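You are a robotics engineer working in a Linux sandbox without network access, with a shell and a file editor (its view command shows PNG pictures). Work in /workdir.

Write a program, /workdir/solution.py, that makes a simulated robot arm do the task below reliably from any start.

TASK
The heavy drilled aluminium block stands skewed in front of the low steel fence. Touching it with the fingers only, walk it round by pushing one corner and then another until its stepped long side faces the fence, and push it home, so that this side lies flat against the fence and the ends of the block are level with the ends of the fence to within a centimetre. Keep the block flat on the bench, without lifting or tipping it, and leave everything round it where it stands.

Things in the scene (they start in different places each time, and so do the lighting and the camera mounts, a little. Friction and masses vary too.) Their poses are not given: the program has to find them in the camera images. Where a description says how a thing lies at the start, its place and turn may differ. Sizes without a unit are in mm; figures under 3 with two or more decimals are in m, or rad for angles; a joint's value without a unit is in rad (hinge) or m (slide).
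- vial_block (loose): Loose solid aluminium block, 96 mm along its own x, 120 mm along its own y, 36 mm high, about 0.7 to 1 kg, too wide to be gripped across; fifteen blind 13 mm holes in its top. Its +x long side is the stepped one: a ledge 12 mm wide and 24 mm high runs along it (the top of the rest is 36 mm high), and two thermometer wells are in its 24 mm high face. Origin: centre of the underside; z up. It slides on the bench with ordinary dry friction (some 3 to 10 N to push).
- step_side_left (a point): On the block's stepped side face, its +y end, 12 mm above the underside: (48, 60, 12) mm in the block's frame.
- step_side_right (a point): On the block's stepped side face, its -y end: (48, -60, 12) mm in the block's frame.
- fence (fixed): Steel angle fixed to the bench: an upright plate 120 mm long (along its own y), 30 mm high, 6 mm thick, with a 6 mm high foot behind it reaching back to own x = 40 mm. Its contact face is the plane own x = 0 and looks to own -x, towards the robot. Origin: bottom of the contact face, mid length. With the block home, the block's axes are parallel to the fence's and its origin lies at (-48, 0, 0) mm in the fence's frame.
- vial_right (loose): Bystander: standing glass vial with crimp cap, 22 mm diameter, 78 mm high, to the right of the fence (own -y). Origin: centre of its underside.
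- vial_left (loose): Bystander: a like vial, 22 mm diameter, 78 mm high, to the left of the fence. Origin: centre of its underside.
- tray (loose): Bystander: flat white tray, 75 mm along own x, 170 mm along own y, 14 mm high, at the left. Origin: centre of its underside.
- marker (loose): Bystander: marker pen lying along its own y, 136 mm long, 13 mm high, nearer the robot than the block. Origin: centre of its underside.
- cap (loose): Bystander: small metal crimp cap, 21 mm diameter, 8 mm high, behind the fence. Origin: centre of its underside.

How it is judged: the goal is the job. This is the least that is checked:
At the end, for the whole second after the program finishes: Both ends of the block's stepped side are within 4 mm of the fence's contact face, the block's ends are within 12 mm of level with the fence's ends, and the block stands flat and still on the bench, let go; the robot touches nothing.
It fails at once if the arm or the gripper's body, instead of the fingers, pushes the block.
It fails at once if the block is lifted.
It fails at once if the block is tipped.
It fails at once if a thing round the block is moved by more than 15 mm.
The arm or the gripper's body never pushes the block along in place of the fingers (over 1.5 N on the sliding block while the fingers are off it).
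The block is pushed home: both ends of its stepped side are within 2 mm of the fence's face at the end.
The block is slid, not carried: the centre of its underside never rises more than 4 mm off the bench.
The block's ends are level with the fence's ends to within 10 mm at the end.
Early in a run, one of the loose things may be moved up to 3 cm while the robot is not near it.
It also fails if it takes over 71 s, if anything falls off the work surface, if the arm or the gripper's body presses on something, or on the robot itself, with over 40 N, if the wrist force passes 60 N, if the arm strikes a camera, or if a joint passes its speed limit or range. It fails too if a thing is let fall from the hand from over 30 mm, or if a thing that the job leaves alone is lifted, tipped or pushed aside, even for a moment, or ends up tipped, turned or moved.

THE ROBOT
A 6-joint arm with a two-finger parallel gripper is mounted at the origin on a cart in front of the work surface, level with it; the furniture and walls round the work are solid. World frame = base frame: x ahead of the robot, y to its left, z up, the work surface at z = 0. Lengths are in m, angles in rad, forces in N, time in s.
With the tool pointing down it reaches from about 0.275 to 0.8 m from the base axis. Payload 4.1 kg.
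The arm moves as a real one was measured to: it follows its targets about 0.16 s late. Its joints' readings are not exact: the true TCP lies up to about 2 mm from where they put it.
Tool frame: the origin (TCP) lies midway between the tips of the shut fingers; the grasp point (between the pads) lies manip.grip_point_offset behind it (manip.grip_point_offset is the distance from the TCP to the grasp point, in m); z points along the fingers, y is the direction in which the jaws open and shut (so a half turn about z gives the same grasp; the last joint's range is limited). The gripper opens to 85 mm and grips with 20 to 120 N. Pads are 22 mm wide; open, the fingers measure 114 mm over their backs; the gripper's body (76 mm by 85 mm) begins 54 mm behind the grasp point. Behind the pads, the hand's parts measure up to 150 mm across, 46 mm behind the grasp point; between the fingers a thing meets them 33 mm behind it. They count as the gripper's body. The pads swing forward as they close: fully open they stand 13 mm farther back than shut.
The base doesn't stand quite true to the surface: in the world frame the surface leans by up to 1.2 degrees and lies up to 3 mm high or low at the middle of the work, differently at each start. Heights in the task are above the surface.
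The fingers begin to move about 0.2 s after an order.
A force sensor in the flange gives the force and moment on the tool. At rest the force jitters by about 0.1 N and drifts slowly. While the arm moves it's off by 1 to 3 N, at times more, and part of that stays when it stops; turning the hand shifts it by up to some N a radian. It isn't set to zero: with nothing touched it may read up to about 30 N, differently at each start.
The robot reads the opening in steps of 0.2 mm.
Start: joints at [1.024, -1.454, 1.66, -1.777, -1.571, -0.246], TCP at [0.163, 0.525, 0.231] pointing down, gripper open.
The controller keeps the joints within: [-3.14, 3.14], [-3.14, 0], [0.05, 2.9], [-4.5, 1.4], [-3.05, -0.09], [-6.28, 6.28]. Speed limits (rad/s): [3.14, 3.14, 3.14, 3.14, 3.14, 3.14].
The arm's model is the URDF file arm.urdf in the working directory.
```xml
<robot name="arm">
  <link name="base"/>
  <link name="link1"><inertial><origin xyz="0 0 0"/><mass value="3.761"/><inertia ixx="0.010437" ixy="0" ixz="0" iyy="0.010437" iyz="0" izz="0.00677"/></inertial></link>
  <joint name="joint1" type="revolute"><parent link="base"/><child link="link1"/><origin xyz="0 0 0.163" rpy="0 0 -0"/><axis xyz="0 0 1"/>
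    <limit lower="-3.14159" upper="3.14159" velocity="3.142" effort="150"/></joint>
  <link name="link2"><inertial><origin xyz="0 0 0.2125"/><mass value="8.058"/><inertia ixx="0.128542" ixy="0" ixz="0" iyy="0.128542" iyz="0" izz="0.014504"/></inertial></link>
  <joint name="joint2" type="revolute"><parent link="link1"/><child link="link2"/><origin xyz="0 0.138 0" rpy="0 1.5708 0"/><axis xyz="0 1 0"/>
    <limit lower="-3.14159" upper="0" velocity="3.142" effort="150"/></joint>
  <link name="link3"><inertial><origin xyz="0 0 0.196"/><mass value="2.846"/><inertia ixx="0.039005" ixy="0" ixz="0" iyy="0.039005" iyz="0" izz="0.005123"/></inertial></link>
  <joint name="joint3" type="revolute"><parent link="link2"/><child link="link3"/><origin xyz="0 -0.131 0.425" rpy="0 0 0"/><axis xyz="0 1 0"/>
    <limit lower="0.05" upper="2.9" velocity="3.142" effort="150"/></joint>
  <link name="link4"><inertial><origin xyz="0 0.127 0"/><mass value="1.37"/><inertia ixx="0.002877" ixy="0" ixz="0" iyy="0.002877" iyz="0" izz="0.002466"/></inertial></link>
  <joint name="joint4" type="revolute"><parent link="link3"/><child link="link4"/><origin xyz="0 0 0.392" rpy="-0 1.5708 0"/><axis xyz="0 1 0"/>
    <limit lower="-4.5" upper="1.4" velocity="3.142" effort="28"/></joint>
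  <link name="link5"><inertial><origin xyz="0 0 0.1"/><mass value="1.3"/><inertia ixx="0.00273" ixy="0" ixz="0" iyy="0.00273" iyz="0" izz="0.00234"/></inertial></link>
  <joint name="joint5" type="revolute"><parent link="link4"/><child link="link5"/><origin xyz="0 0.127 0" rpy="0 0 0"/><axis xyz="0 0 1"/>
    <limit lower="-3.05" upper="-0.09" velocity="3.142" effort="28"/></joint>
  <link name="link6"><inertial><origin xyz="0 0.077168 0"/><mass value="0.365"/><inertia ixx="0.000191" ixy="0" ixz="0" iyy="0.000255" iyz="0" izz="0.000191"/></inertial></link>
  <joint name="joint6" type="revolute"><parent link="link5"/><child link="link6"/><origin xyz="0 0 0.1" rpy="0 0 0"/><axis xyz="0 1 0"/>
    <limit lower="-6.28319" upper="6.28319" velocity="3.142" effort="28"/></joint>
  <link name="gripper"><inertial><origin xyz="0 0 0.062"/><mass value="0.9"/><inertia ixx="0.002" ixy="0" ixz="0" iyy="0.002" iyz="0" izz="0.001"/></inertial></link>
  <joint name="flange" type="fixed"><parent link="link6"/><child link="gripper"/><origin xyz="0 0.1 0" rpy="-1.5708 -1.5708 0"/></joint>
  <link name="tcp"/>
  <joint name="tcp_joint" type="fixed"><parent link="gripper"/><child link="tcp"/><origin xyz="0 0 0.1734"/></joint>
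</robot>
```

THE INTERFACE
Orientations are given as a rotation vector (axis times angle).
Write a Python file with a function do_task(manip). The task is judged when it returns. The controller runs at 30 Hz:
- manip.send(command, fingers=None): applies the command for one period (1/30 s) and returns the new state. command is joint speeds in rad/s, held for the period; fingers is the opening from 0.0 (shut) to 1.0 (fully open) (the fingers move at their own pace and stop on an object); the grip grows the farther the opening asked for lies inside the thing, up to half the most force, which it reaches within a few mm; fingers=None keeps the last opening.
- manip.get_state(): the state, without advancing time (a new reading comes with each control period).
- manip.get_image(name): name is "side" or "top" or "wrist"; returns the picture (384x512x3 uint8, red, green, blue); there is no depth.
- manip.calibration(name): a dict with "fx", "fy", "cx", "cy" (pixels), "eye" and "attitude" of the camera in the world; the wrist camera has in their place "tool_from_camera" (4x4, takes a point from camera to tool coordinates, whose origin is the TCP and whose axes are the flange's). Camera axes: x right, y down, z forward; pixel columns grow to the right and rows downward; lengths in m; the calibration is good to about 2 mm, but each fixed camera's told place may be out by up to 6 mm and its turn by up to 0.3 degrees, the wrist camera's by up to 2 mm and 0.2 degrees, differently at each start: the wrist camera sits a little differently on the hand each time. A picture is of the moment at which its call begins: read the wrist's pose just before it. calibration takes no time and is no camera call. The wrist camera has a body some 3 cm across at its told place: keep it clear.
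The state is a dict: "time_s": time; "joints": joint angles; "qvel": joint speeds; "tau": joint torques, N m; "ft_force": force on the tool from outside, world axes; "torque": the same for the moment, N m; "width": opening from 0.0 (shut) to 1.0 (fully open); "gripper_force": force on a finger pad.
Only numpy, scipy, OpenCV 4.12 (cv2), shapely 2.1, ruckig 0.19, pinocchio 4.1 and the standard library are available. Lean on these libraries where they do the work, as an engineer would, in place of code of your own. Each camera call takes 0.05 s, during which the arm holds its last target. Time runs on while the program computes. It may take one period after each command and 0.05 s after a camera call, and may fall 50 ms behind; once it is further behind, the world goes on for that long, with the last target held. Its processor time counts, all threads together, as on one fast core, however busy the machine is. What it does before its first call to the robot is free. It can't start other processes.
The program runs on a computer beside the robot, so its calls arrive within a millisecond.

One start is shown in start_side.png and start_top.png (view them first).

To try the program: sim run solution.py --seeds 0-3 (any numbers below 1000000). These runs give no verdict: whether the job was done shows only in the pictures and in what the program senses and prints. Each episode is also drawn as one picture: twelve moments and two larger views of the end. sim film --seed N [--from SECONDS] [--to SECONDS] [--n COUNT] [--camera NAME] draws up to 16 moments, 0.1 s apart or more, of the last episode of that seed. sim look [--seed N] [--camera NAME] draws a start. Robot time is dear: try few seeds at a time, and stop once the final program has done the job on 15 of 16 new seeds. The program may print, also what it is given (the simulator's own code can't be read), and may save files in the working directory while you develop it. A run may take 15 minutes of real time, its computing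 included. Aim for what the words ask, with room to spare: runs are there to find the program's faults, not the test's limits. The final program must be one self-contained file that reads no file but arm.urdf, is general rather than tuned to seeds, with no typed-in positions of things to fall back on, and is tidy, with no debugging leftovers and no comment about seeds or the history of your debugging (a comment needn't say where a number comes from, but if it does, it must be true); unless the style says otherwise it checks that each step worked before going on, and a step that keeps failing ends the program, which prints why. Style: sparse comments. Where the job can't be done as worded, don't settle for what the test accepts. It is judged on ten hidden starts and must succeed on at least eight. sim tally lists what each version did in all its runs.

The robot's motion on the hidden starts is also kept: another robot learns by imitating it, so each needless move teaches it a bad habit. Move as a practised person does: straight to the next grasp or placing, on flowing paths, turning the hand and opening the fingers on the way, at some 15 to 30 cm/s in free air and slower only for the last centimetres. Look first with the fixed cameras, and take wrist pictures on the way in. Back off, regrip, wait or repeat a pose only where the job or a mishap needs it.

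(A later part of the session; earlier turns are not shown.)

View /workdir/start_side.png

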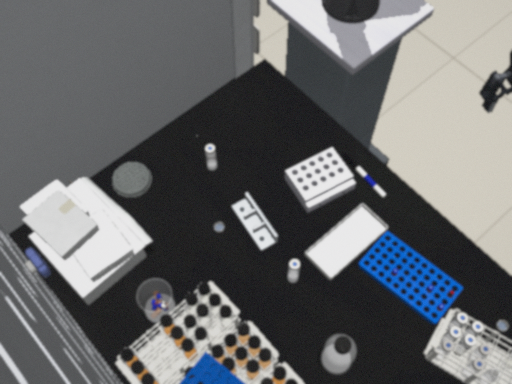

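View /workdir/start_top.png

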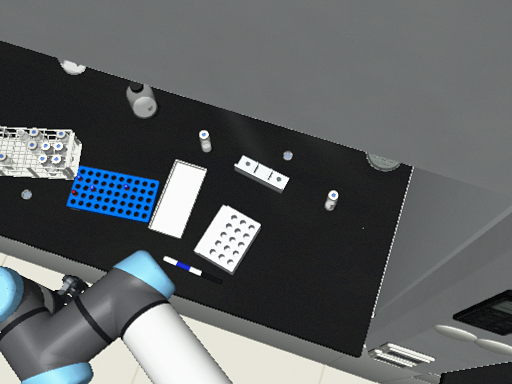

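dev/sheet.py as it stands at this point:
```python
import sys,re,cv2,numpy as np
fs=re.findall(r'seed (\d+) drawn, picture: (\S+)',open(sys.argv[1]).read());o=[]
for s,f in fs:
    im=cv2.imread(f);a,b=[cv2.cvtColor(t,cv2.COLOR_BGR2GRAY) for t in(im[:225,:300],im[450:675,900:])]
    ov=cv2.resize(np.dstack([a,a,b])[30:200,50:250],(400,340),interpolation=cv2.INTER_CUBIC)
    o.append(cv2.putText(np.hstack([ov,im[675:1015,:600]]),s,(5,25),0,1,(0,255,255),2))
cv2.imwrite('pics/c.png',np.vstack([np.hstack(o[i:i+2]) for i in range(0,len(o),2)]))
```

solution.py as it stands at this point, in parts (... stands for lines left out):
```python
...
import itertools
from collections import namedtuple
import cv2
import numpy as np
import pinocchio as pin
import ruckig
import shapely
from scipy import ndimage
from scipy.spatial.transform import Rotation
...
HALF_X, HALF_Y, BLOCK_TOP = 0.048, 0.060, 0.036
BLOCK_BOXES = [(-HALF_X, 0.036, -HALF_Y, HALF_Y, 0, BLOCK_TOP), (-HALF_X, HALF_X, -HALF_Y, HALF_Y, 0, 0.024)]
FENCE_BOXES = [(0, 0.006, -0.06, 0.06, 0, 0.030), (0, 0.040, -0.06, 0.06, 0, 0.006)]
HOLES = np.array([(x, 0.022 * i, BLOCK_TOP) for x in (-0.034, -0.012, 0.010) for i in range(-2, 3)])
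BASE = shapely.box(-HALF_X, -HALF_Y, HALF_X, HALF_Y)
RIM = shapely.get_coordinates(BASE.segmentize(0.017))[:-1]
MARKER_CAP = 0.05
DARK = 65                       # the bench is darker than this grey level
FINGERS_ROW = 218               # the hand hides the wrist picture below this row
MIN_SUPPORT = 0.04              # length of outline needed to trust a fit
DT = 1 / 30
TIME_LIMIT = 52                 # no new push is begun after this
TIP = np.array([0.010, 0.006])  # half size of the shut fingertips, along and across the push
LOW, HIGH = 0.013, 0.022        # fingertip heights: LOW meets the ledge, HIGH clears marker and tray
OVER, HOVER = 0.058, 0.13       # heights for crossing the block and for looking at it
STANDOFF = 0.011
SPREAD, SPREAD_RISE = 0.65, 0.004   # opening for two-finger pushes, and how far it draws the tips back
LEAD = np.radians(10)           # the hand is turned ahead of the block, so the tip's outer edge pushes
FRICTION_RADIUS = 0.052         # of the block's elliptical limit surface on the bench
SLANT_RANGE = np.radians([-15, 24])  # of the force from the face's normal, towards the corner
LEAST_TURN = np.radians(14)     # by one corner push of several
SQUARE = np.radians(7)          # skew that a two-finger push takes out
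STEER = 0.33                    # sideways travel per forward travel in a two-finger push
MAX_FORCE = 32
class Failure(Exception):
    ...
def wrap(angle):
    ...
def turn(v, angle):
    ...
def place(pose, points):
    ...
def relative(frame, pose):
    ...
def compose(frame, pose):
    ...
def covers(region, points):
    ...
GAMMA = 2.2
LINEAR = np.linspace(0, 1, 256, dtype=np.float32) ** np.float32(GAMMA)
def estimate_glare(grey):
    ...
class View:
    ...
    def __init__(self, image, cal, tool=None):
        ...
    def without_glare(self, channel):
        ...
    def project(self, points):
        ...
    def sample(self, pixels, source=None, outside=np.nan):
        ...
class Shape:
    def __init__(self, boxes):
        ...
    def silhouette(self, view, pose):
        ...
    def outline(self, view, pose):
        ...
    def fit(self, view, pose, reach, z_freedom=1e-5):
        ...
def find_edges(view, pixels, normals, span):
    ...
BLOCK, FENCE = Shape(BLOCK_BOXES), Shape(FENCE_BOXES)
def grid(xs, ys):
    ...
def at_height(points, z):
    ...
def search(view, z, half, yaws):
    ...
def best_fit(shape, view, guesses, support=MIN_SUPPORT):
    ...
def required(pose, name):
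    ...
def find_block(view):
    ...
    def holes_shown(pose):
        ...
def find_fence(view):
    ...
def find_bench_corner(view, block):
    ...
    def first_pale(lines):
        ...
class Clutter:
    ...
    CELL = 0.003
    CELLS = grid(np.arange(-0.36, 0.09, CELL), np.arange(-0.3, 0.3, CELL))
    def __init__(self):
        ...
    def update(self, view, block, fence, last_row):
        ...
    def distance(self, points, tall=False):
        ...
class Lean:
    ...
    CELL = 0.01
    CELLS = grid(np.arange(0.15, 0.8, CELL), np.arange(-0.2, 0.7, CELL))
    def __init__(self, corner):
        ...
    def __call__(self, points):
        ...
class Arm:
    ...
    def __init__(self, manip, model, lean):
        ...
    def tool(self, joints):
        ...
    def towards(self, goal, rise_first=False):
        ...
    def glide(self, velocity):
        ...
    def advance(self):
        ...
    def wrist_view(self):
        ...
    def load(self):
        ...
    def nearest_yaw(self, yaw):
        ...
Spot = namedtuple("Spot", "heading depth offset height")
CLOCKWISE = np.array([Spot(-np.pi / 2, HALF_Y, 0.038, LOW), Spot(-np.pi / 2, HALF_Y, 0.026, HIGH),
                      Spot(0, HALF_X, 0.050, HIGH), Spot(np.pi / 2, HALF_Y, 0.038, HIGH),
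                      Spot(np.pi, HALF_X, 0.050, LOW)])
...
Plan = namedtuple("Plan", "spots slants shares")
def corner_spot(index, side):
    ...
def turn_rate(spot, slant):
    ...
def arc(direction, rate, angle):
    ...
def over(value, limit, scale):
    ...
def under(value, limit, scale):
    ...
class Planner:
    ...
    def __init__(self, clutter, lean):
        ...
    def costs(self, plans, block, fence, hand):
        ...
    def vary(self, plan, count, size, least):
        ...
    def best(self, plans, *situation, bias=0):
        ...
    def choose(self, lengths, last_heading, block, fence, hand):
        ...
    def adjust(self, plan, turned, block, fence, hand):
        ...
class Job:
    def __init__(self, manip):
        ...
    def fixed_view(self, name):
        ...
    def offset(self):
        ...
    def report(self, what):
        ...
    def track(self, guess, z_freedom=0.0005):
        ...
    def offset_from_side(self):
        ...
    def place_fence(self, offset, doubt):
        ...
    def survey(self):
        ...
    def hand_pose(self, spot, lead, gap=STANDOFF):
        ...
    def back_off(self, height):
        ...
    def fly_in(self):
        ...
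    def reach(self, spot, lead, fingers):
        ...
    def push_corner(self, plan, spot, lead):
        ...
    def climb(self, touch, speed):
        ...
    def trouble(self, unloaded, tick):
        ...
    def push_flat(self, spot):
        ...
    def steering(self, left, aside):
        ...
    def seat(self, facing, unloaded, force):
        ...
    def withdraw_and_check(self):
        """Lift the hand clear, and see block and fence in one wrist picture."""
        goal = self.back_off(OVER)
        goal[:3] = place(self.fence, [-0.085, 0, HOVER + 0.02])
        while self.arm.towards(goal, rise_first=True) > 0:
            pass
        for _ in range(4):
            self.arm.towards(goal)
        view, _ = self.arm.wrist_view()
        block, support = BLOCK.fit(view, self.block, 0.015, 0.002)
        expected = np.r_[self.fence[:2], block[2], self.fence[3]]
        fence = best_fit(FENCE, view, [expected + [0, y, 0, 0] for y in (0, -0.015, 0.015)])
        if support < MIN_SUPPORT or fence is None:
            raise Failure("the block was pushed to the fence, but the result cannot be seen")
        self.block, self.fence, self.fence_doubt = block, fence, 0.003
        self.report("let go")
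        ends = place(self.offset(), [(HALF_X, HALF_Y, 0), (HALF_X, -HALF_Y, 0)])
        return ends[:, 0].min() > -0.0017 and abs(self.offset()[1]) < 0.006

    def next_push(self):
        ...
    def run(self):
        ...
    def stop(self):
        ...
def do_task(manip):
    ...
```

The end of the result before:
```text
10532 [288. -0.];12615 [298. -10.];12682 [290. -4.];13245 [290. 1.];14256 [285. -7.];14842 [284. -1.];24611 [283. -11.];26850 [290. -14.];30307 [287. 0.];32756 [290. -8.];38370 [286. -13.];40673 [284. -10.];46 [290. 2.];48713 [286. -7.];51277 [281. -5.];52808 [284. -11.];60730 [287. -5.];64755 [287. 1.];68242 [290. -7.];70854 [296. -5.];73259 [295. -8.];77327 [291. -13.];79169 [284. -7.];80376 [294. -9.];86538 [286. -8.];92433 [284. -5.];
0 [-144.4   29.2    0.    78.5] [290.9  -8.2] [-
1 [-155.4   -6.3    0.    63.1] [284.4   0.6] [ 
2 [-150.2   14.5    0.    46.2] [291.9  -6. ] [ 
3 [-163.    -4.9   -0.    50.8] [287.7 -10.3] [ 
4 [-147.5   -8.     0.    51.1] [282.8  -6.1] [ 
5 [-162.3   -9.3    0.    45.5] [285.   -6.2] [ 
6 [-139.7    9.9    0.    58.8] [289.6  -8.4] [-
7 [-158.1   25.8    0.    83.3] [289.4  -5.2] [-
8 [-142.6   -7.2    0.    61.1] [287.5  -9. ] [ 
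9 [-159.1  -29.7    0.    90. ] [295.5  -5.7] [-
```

```bash
cd /workdir; sim run solution.py --seeds 400-407 > dev/a.txt; python3 dev/sheet.py dev/a.txt; cp pics/c.png pics/c1.png; sim run solution.py --seeds 408-415 > dev/b.txt; python3 dev/sheet.py dev/b.txt; cat dev/a.txt dev/b.txt | grep -v -e drawn -e printed | cut -c1-150 | sed 's/(forces smoothed.*limit)//'
```

View /workdir/pics/c1.png

View /workdir/pics/c.png

```text
seed 400: ran (15.55 s, 0.3 s of it while the program computed)
  peaks : {'wrist_N': 16.68, 'joint_speed': 0.77}
    0.2 s, start: block 110.0 mm short of home, -24.5 mm aside, skewed 60.6 deg
    2.3 s, seen from the wrist: block 108.9 mm short of home, -22.3 mm aside, skewed 61.1 deg
    3.5 s, corner push: block 108.8 mm short of home, -22.3 mm aside, skewed 61.1 deg
    6.3 s, corner push: block 123.0 mm short of home, -13.0 mm aside, skewed 45.8 deg
    9.1 s, two-finger push: block 86.8 mm short of home, -2.1 mm aside, skewed -1.5 deg
    14.2 s, let go: block 0.3 mm short of home, 0.2 mm aside, skewed 0.1 deg
    done: the block is home
seed 401: ran (14.67 s, 0.32 s of it while the program computed)
  peaks : {'wrist_N': 20.48, 'joint_speed': 0.8}
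    0.3 s, start: block 110.1 mm short of home, 4.3 mm aside, skewed 76.2 deg
    1.7 s, seen from the wrist: block 110.1 mm short of home, 4.9 mm aside, skewed 75.7 deg
    2.9 s, corner push: block 110.6 mm short of home, 4.8 mm aside, skewed 75.9 deg
    6.4 s, corner push: block 83.4 mm short of home, -14.8 mm aside, skewed 43.0 deg
    9.0 s, two-finger push: block 52.7 mm short of home, -2.3 mm aside, skewed -1.1 deg
    13.3 s, let go: block 0.2 mm short of home, 0.2 mm aside, skewed 0.1 deg
    done: the block is home
seed 402: ran (15.03 s, 0.28 s of it while the program computed)
  peaks : {'wrist_N': 17.47, 'joint_speed': 0.78}
    0.3 s, start: block 95.7 mm short of home, -31.1 mm aside, skewed 79.0 deg
    1.8 s, seen from the wrist: block 96.4 mm short of home, -32.5 mm aside, skewed 80.0 deg
    2.9 s, corner push: block 96.6 mm short of home, -31.1 mm aside, skewed 80.0 deg
    5.8 s, corner push: block 80.5 mm short of home, -37.1 mm aside, skewed 65.9 deg
    9.1 s, two-finger push: block 53.3 mm short of home, -9.0 mm aside, skewed -1.9 deg
    13.7 s, let go: block 0.5 mm short of home, 2.2 mm aside, skewed -0.3 deg
    done: the block is home
seed 403: ran (16.41 s, 0.34 s of it while the program computed)
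  peaks : {'wrist_N': 23.58, 'joint_speed': 0.74}
    0.3 s, start: block 99.8 mm short of home, -12.4 mm aside, skewed 85.8 deg
    2.1 s, seen from the wrist: block 102.2 mm short of home, -14.1 mm aside, skewed 86.0 deg
    3.3 s, corner push: block 102.9 mm short of home, -14.2 mm aside, skewed 85.9 deg
    7.1 s, corner push: block 73.8 mm short of home, -17.5 mm aside, skewed 39.4 deg
    9.7 s, two-finger push: block 50.7 mm short of home, -4.9 mm aside, skewed -0.6 deg
    giving up: the block was pushed to the fence, but the result cannot be seen
seed 404: ran (14.8 s, 0.2 s of it while the program computed)
  peaks : {'wrist_N': 20.21, 'joint_speed': 0.78}
    0.2 s, start: block 106.5 mm short of home, -8.0 mm aside, skewed 66.1 deg
    1.6 s, seen from the wrist: block 106.8 mm short of home, -7.3 mm aside, skewed 66.2 deg
    2.8 s, corner push: block 106.7 mm short of home, -4.9 mm aside, skewed 66.4 deg
    6.0 s, corner push: block 88.2 mm short of home, -17.0 mm aside, skewed 45.1 deg
    8.8 s, two-finger push: block 57.2 mm short of home, -6.0 mm aside, skewed -1.7 deg
    13.4 s, let go: block 0.5 mm short of home, 0.6 mm aside, skewed -0.1 deg
    done: the block is home
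seed 405: ran (14.92 s, 0.32 s of it while the program computed)
  peaks : {'wrist_N': 19.42, 'joint_speed': 0.77}
    0.3 s, start: block 101.6 mm short of home, 25.4 mm aside, skewed 64.1 deg
    1.8 s, seen from the wrist: block 101.0 mm short of home, 25.3 mm aside, skewed 64.1 deg
    3.1 s, corner push: block 100.2 mm short of home, 25.8 mm aside, skewed 64.0 deg
    6.8 s, corner push: block 74.0 mm short of home, -2.9 mm aside, skewed 23.8 deg
    8.9 s, two-finger push: block 54.6 mm short of home, -0.7 mm aside, skewed -0.1 deg
    13.6 s, let go: block 0.2 mm short of home, 0.6 mm aside, skewed -0.2 deg
    done: the block is home
seed 406: ran (17.47 s, 0.23 s of it while the program computed)
  peaks : {'wrist_N': 20.0, 'joint_speed': 0.79}
    0.2 s, start: block 90.9 mm short of home, 16.5 mm aside, skewed 86.8 deg
    1.9 s, seen from the wrist: block 93.5 mm short of home, 15.5 mm aside, skewed 86.9 deg
    3.1 s, corner push: block 93.2 mm short of home, 16.7 mm aside, skewed 86.9 deg
    6.8 s, corner push: block 83.7 mm short of home, 44.3 mm aside, skewed 44.7 deg
    10.7 s, two-finger push: block 65.8 mm short of home, 4.8 mm aside, skewed -0.7 deg
    16.1 s, let go: block -0.5 mm short of home, 2.3 mm aside, skewed -0.2 deg
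    done: the block is home
seed 407: ran (14.98 s, 0.28 s of it while the program computed)
  peaks : {'wrist_N': 24.02, 'joint_speed': 0.75}
    0.2 s, start: block 116.4 mm short of home, -14.3 mm aside, skewed 83.4 deg
    1.9 s, seen from the wrist: block 114.6 mm short of home, -14.0 mm aside, skewed 83.7 deg
    3.0 s, corner push: block 114.3 mm short of home, -12.5 mm aside, skewed 83.8 deg
    6.5 s, corner push: block 82.0 mm short of home, -16.6 mm aside, skewed 43.9 deg
    9.3 s, two-finger push: block 53.4 mm short of home, -5.6 mm aside, skewed -1.5 deg
    13.6 s, let go: block 0.1 mm short of home, 0.2 mm aside, skewed -0.3 deg
    done: the block is home
8 run
seed 408: ran (14.66 s, 0.36 s of it while the program computed)
  peaks : {'wrist_N': 16.81, 'joint_speed': 0.77}
    0.3 s, start: block 105.3 mm short of home, 12.1 mm aside, skewed 75.4 deg
    1.6 s, seen from the wrist: block 106.6 mm short of home, 14.6 mm aside, skewed 74.7 deg
    2.8 s, corner push: block 106.3 mm short of home, 14.3 mm aside, skewed 74.8 deg
    6.6 s, corner push: block 69.6 mm short of home, -7.7 mm aside, skewed 29.2 deg
    9.0 s, two-finger push: block 48.5 mm short of home, -0.5 mm aside, skewed -0.4 deg
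    13.3 s, let go: block 0.2 mm short of home, -0.1 mm aside, skewed 0.2 deg
    done: the block is home
seed 409: ran (15.48 s, 0.37 s of it while the program computed)
  peaks : {'wrist_N': 21.55, 'joint_speed': 0.75}
    0.3 s, start: block 112.4 mm short of home, -30.6 mm aside, skewed 91.2 deg
    2.0 s, seen from the wrist: block 110.8 mm short of home, -31.8 mm aside, skewed 90.7 deg
    3.1 s, corner push: block 111.2 mm short of home, -31.5 mm aside, skewed 90.8 deg
    6.5 s, corner push: block 85.1 mm short of home, -33.0 mm aside, skewed 60.7 deg
    9.7 s, two-finger push: block 59.9 mm short of home, -7.1 mm aside, skewed -0.1 deg
    14.1 s, let go: block -0.0 mm short of home, 2.2 mm aside, skewed -0.0 deg
    done: the block is home
seed 410: ran (15.93 s, 0.28 s of it while the program computed)
  peaks : {'wrist_N': 26.2, 'joint_speed': 0.74}
    0.2 s, start: block 106.0 mm short of home, 15.0 mm aside, skewed 63.8 deg
    1.6 s, seen from the wrist: block 106.5 mm short of home, 15.4 mm aside, skewed 63.5 deg
    2.8 s, corner push: block 106.5 mm short of home, 15.6 mm aside, skewed 63.6 deg
    6.5 s, corner push: block 84.0 mm short of home, -3.6 mm aside, skewed 24.4 deg
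    8.7 s, two-finger push: block 63.2 mm short of home, -0.4 mm aside, skewed -0.0 deg
    14.6 s, let go: block 0.8 mm short of home, 0.1 mm aside, skewed -0.4 deg
    done: the block is home
seed 411: ran (15.53 s, 0.33 s of it while the program computed)
  peaks : {'wrist_N': 22.16, 'joint_speed': 0.77}
    0.3 s, start: block 95.1 mm short of home, -5.6 mm aside, skewed 91.8 deg
    1.9 s, seen from the wrist: block 93.3 mm short of home, -5.2 mm aside, skewed 91.2 deg
    3.1 s, corner push: block 93.8 mm short of home, -5.2 mm aside, skewed 91.5 deg
    7.3 s, corner push: block 58.6 mm short of home, -11.3 mm aside, skewed 31.0 deg
    9.7 s, two-finger push: block 39.5 mm short of home, -3.1 mm aside, skewed -0.3 deg
    14.2 s, let go: block 0.3 mm short of home, 0.1 mm aside, skewed -0.1 deg
    done: the block is home
seed 412: ran (13.93 s, 0.33 s of it while the program computed)
  peaks : {'wrist_N': 21.78, 'joint_speed': 0.74}
    0.3 s, start: block 99.6 mm short of home, 30.7 mm aside, skewed 44.7 deg
    1.7 s, seen from the wrist: block 100.2 mm short of home, 31.2 mm aside, skewed 44.5 deg
    2.9 s, corner push: block 100.3 mm short of home, 30.6 mm aside, skewed 44.6 deg
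    6.4 s, corner push: block 87.2 mm short of home, 2.7 mm aside, skewed 12.8 deg
    8.3 s, two-finger push: block 74.4 mm short of home, 1.9 mm aside, skewed -0.8 deg
    12.6 s, let go: block 0.1 mm short of home, 0.2 mm aside, skewed 0.0 deg
    done: the block is home
seed 413: ran (13.92 s, 0.31 s of it while the program computed)
  peaks : {'wrist_N': 21.14, 'joint_speed': 0.75}
    0.3 s, start: block 92.4 mm short of home, 19.0 mm aside, skewed 53.2 deg
    1.9 s, seen from the wrist: block 92.3 mm short of home, 21.8 mm aside, skewed 52.9 deg
    3.1 s, corner push: block 92.4 mm short of home, 22.1 mm aside, skewed 53.2 deg
    6.5 s, corner push: block 76.4 mm short of home, -1.7 mm aside, skewed 23.8 deg
    8.7 s, two-finger push: block 57.5 mm short of home, -1.1 mm aside, skewed -0.7 deg
    12.6 s, let go: block 0.4 mm short of home, 0.0 mm aside, skewed 0.3 deg
    done: the block is home
seed 414: ran (14.89 s, 0.29 s of it while the program computed)
  peaks : {'wrist_N': 15.82, 'joint_speed': 0.76}
    0.3 s, start: block 105.5 mm short of home, 33.9 mm aside, skewed 71.2 deg
    1.6 s, seen from the wrist: block 106.5 mm short of home, 31.8 mm aside, skewed 72.1 deg
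    2.8 s, corner push: block 105.7 mm short of home, 33.8 mm aside, skewed 72.1 deg
    6.9 s, corner push: block 71.4 mm short of home, 0.3 mm aside, skewed 16.9 deg
    8.9 s, two-finger push: block 57.9 mm short of home, -0.8 mm aside, skewed -1.5 deg
    13.5 s, let go: block -0.0 mm short of home, 2.5 mm aside, skewed -0.4 deg
    done: the block is home
seed 415: ran (18.72 s, 0.33 s of it while the program computed)
  peaks : {'wrist_N': 22.72, 'joint_speed': 0.82}
    0.2 s, start: block 96.7 mm short of home, 26.1 mm aside, skewed 86.5 deg
    2.3 s, seen from the wrist: block 94.8 mm short of home, 26.2 mm aside, skewed 86.4 deg
    3.4 s, corner push: block 94.9 mm short of home, 25.9 mm aside, skewed 86.4 deg
    8.2 s, corner push: block 131.6 mm short of home, 47.2 mm aside, skewed 32.8 deg
    11.9 s, two-finger push: block 129.6 mm short of home, -0.4 mm aside, skewed -1.0 deg
    17.4 s, let go: block 0.9 mm short of home, 0.1 mm aside, skewed 0.1 deg
    done: the block is home
8 run
```

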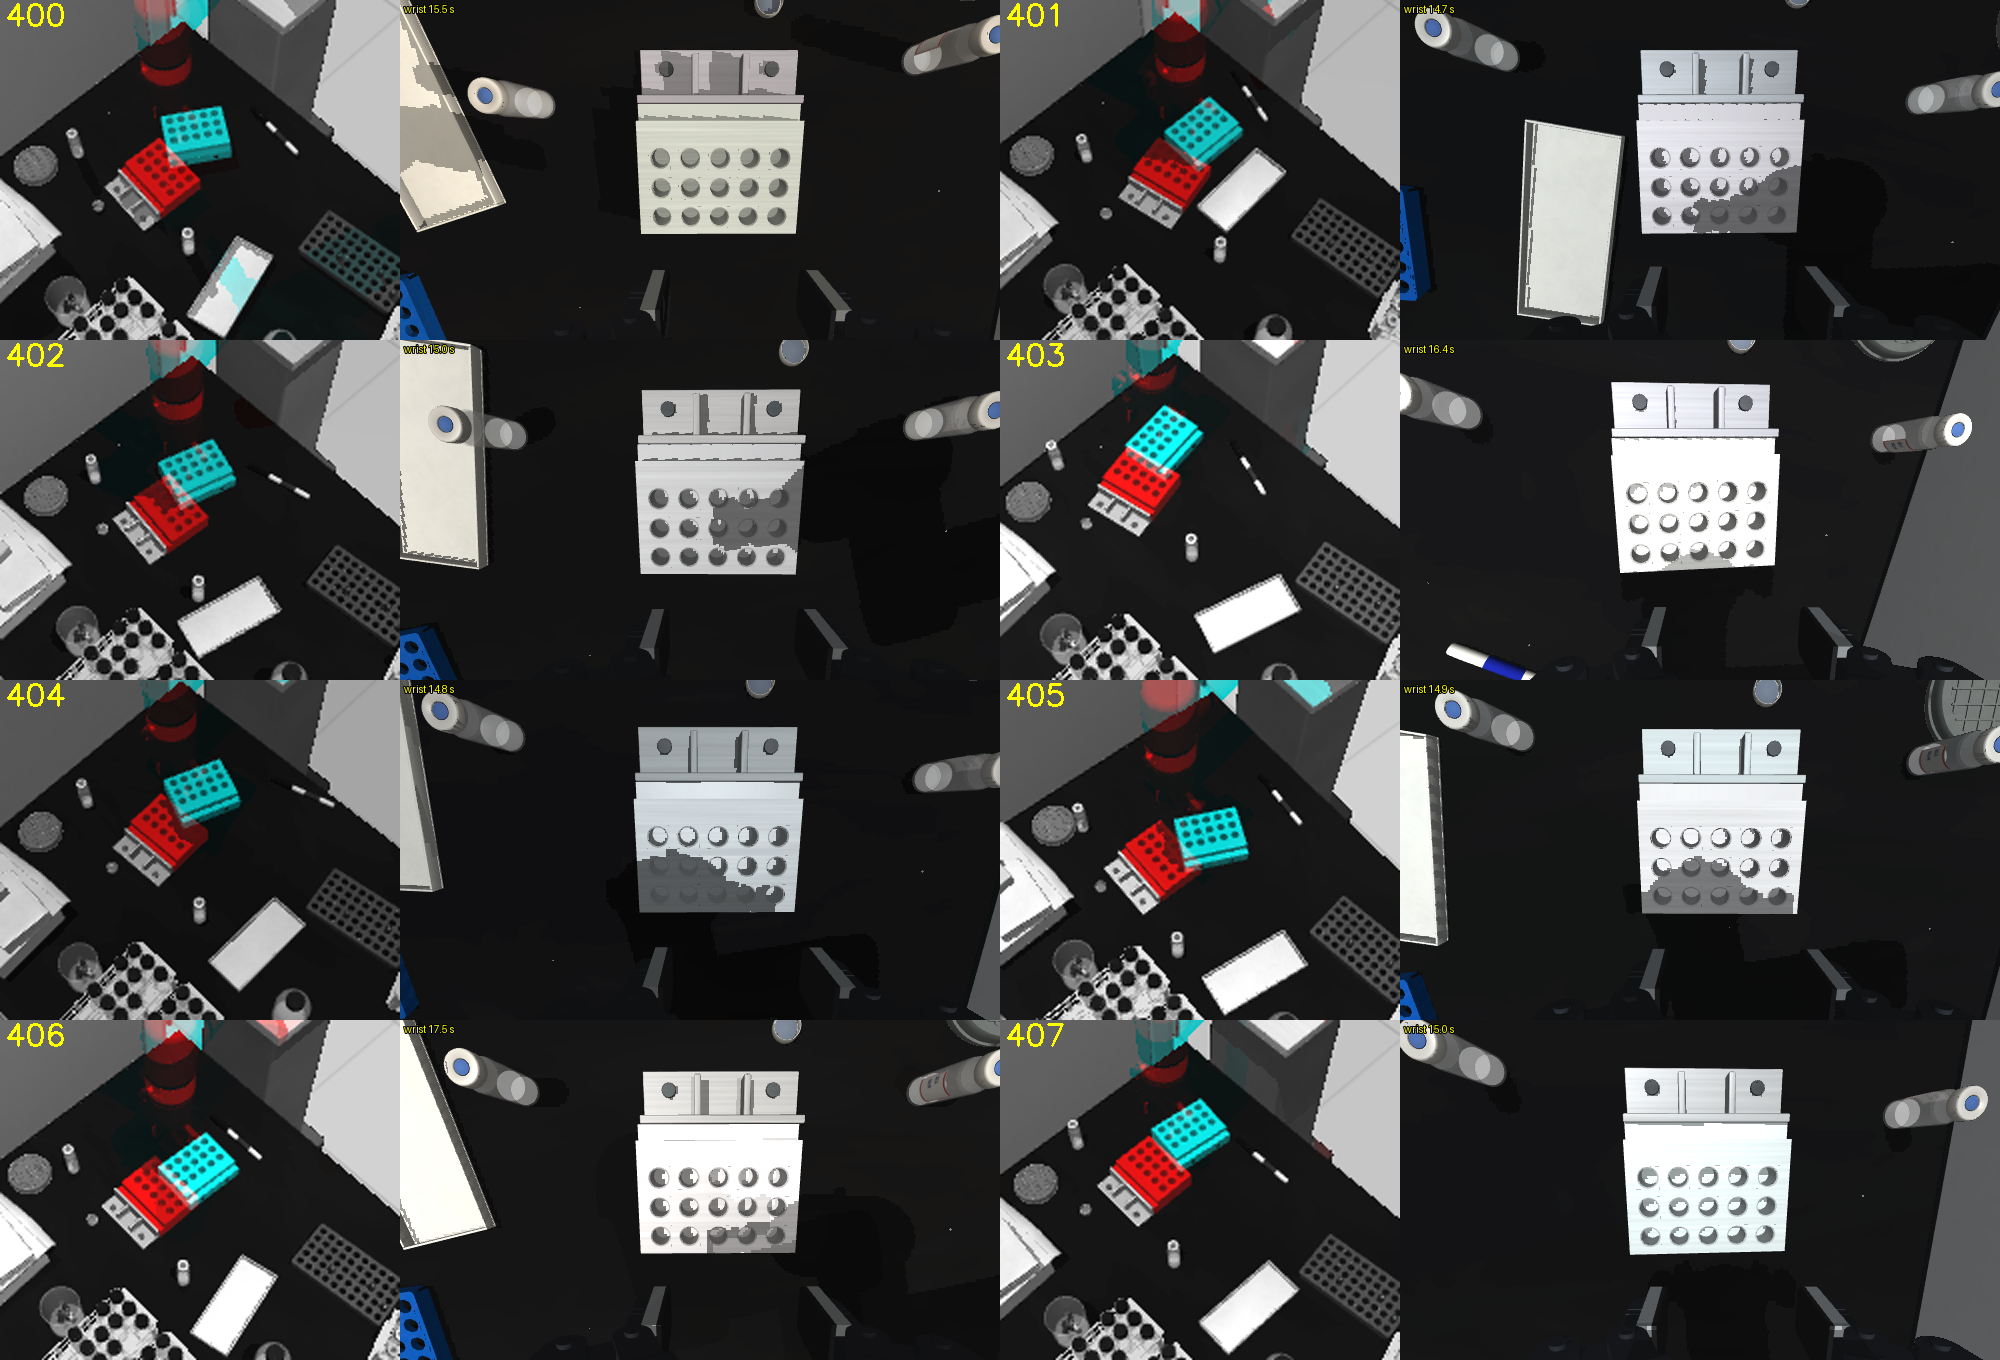

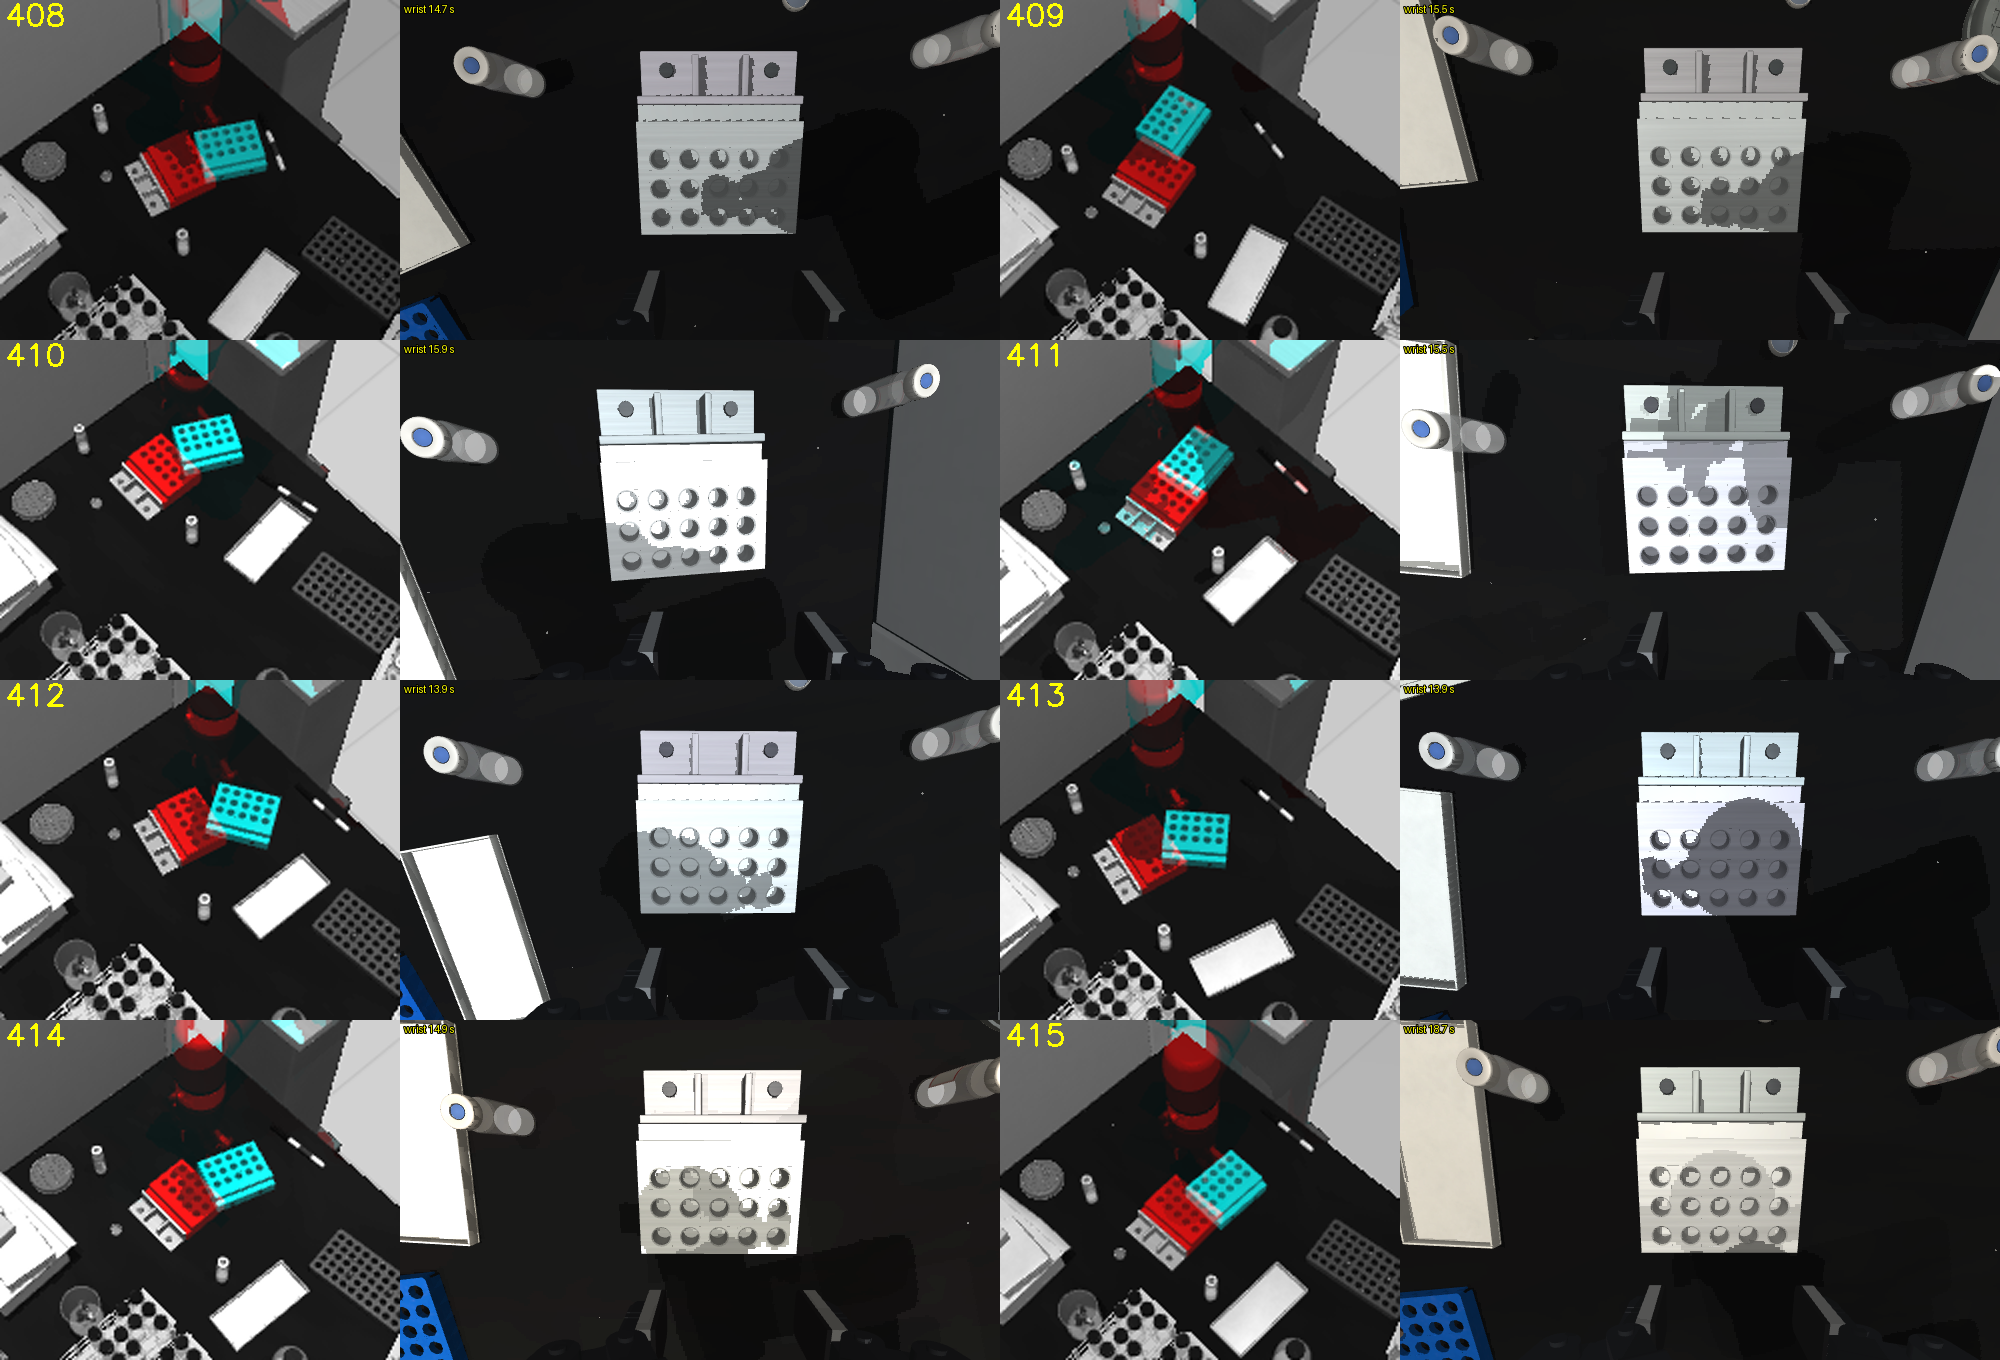

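```bash
cd /workdir; cat solution.py dev/tail.py > dev/run.py; sim run dev/run.py --seeds 403 | tee dev/out.txt | tail -5; K=$(grep -oP 'log \K\d+' dev/out.txt); python3 dev/chk.py $K; python3 - $K <<'E'
import sys,pickle;sys.path.insert(0,'.')
from solution import *
S,P,cal=pickle.load(open(f'data/r{sys.argv[1]}.pkl','rb'))
M=pin.buildModelFromUrdf('arm.urdf');D=M.createData();F=M.getFrameId('tcp')
n,st,im=[p for p in P if p[0]=='wrist'][-2];pin.framesForwardKinematics(M,D,st['joints']);v=View(im,cal['wrist'],D.oMf[F].homogeneous)
b,f=S[-1][4:6];b,q=BLOCK.fit(v,b,.015,.002);print(q,v.glare.max());f=np.r_[f[:2],b[2],f[3]]
for y in(0,-.015,.015):
    f2,q=FENCE.fit(v,f+[0,y,0,0],.02);print(q,relative(f2,b))
cv2.imwrite('pics/z.png',cv2.resize(np.hstack([im[...,::-1],np.dstack([v.grey]*3).astype('u1')]),None,fx=1.8,fy=1.8))
E
```

View /workdir/pics/z.png

```text
    9.7 s, two-finger push: block 50.8 mm short of home, -4.7 mm aside, skewed -0.3 deg
    giving up: the block was pushed to the fence, but the result cannot be seen
    log 91944
seed 403 drawn, picture: /workdir/pics/film_95_403.png
1 run
91944 wall clearance 28 mm, drag 3.6, slip -1.1..1.4
   marker shift px [np.float64(0.05)]
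0.132160611833521 0.00216458
0.034927149827536225 [-4.72305425e-02  1.47111798e-04  2.53516722e-08 -9.55006596e-04]
0.03430218235588045 [-4.72309426e-02  1.55242334e-04  2.68605992e-08 -9.95935405e-04]
0.03493203185952774 [-4.72395834e-02  1.59963972e-04  2.58973786e-08 -1.10129563e-03]
```

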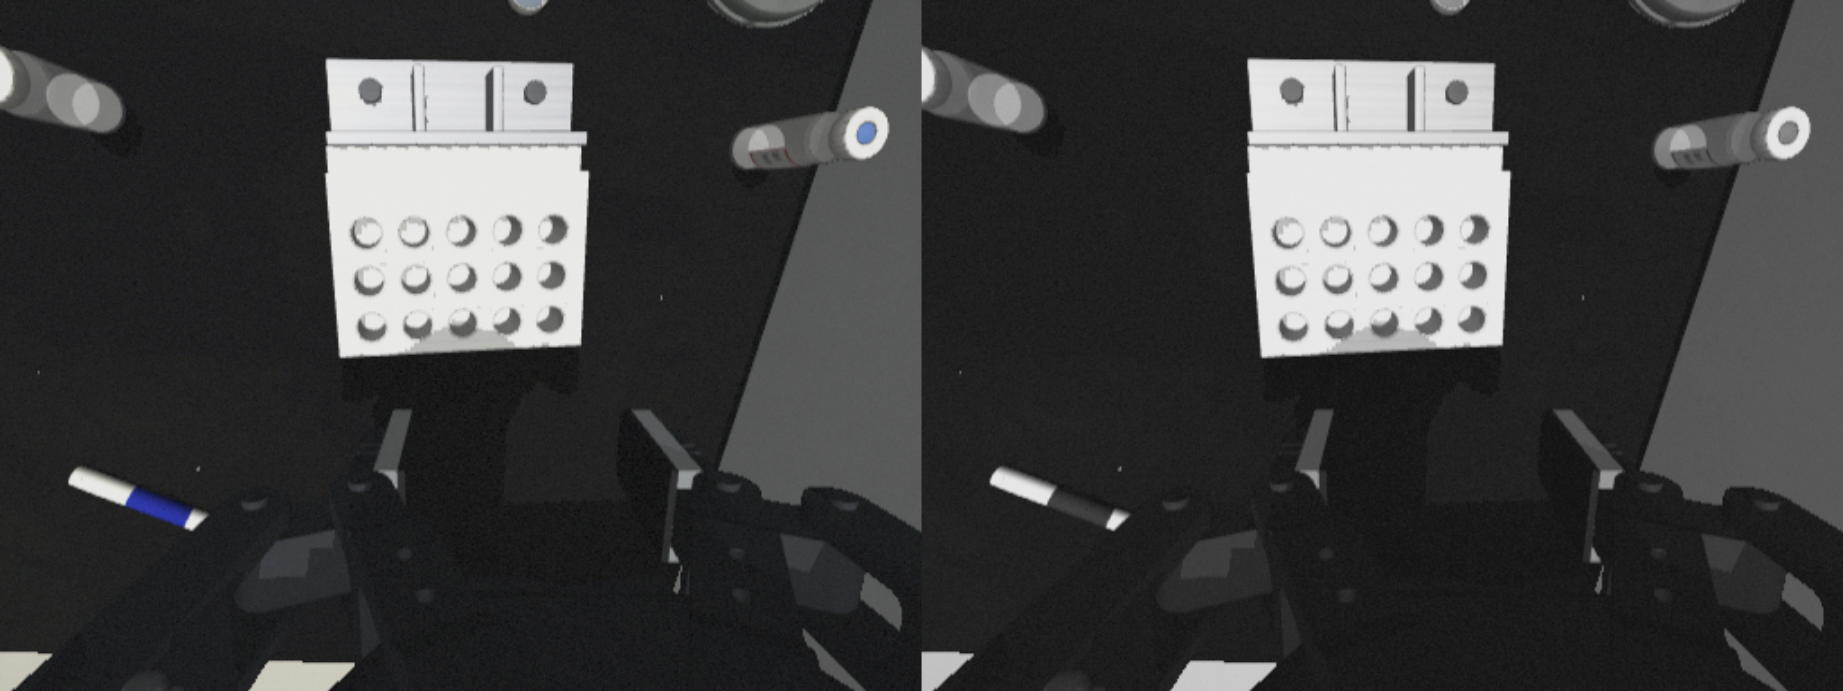

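```bash
cd /workdir; python3 - <<'E'
exec(open('dev/ed.py').read())
rep("for y in (0, -0.015, 0.015)])","for y in (0, -0.015, 0.015)], MIN_SUPPORT / 2)")
save()
E
sim run solution.py --seeds 403,416 | tee dev/a.txt | grep -v drawn; python3 dev/sheet.py dev/a.txt; sim tally | tail -8 | cut -c1-200; grep -n -i -E "seed|debug|pickle|open\(" solution.py; awk 'length>120' solution.py
```

View /workdir/pics/c.png

```text
seed 403: ran (15.92 s, 0.35 s of it while the program computed)
  peaks (forces smoothed over 0.04 s; joint_speed as a share of its limit): {'wrist_N': 22.28, 'joint_speed': 0.74}
  printed:
    0.3 s, start: block 99.8 mm short of home, -12.4 mm aside, skewed 85.8 deg
    2.1 s, seen from the wrist: block 102.2 mm short of home, -14.1 mm aside, skewed 86.0 deg
    3.3 s, corner push: block 102.9 mm short of home, -14.2 mm aside, skewed 85.9 deg
    7.1 s, corner push: block 73.8 mm short of home, -17.5 mm aside, skewed 39.4 deg
    9.7 s, two-finger push: block 50.2 mm short of home, -5.2 mm aside, skewed -0.3 deg
    14.6 s, let go: block -0.7 mm short of home, 0.1 mm aside, skewed -0.0 deg
    done: the block is home
seed 416: ran (14.87 s, 0.24 s of it while the program computed)
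  peaks (forces smoothed over 0.04 s; joint_speed as a share of its limit): {'wrist_N': 18.18, 'joint_speed': 0.78}
  printed:
    0.2 s, start: block 111.9 mm short of home, 20.8 mm aside, skewed 80.7 deg
    1.5 s, seen from the wrist: block 113.7 mm short of home, 18.4 mm aside, skewed 80.8 deg
    2.7 s, corner push: block 113.5 mm short of home, 20.0 mm aside, skewed 80.7 deg
    6.6 s, corner push: block 64.3 mm short of home, -6.2 mm aside, skewed 27.6 deg
    9.0 s, two-finger push: block 43.9 mm short of home, -1.0 mm aside, skewed -0.9 deg
    13.5 s, let go: block -0.4 mm short of home, 1.1 mm aside, skewed -0.2 deg
    done: the block is home
2 run
version 8, solution.py: 8 runs, on seeds 100-107; peak wrist force 2 N, highest fall 0 mm, largest shift of a thing to be left alone 0 mm
version 9, dev/run.py: 1 runs, on seeds 101; peak wrist force 23 N, highest fall 0 mm, largest shift of a thing to be left alone 0 mm
version 10, dev/run.py: 3 runs, on seeds 101-102,105; peak wrist force 24 N, highest fall 0 mm, largest shift of a thing to be left alone 0 mm
version 11, solution.py: 10 runs, on seeds 5,101,200-207; peak wrist force 24 N, highest fall 0 mm, largest shift of a thing to be left alone 0 mm
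version 12, dev/grab.py: 26 runs, on seeds 106,203,300-323; peak wrist force 0 N, highest fall 0 mm, largest shift of a thing to be left alone 0 mm
version 13, solution.py: 16 runs, on seeds 400-415; peak wrist force 26 N, highest fall 0 mm, largest shift of a thing to be left alone 0 mm
version 14, dev/run.py: 1 runs, on seeds 403; peak wrist force 24 N, highest fall 0 mm, largest shift of a thing to be left alone 0 mm
version 15, solution.py as it stands: 2 runs, on seeds 403,416; peak wrist force 22 N, highest fall 0 mm, largest shift of a thing to be left alone 0 mm
```

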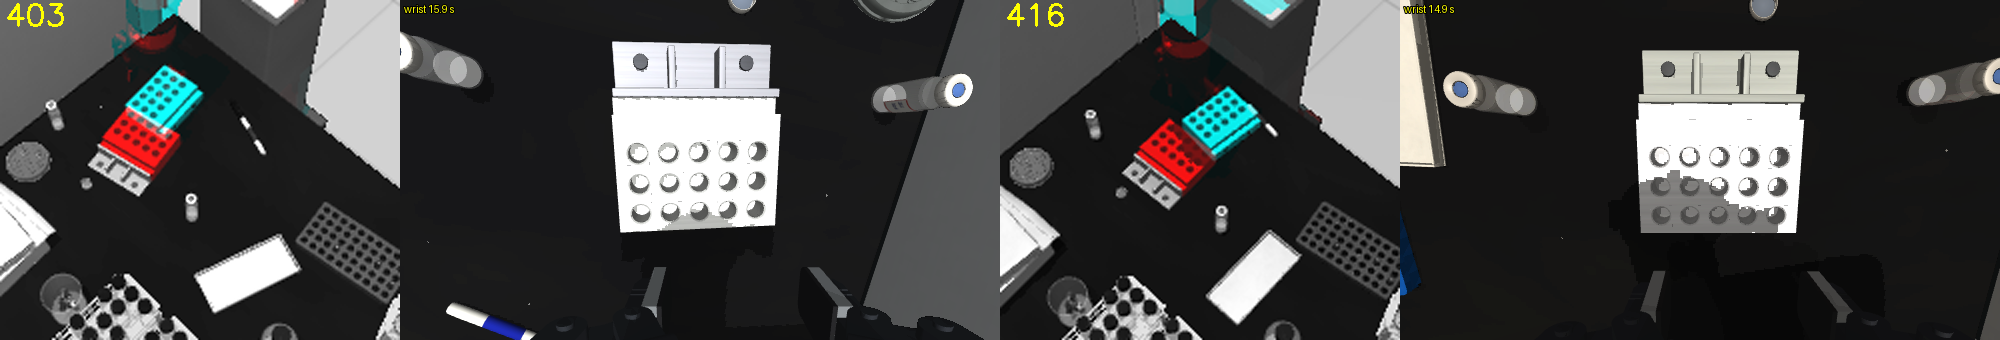

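```bash
cd /workdir; sim tally | head -9 | cut -c1-200
```

```text
versions 1-3: 13 runs
version 4, dev/run.py: 3 runs, on seeds 1,5,8; peak wrist force 28 N, highest fall 0 mm, largest shift of a thing to be left alone 0 mm
version 5, dev/run.py: 6 runs, on seeds 2,5,7,9-11; peak wrist force 27 N, highest fall 0 mm, largest shift of a thing to be left alone 0 mm
version 6, dev/inj_run.py: 5 runs, on seeds 3-6,9; peak wrist force 38 N, highest fall 0 mm, largest shift of a thing to be left alone 0 mm
version 7, dev/inj_run.py: 3 runs, on seeds 3,6,9; peak wrist force 26 N, highest fall 0 mm, largest shift of a thing to be left alone 0 mm
version 8, solution.py: 8 runs, on seeds 100-107; peak wrist force 2 N, highest fall 0 mm, largest shift of a thing to be left alone 0 mm
version 9, dev/run.py: 1 runs, on seeds 101; peak wrist force 23 N, highest fall 0 mm, largest shift of a thing to be left alone 0 mm
version 10, dev/run.py: 3 runs, on seeds 101-102,105; peak wrist force 24 N, highest fall 0 mm, largest shift of a thing to be left alone 0 mm
version 11, solution.py: 10 runs, on seeds 5,101,200-207; peak wrist force 24 N, highest fall 0 mm, largest shift of a thing to be left alone 0 mm
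```

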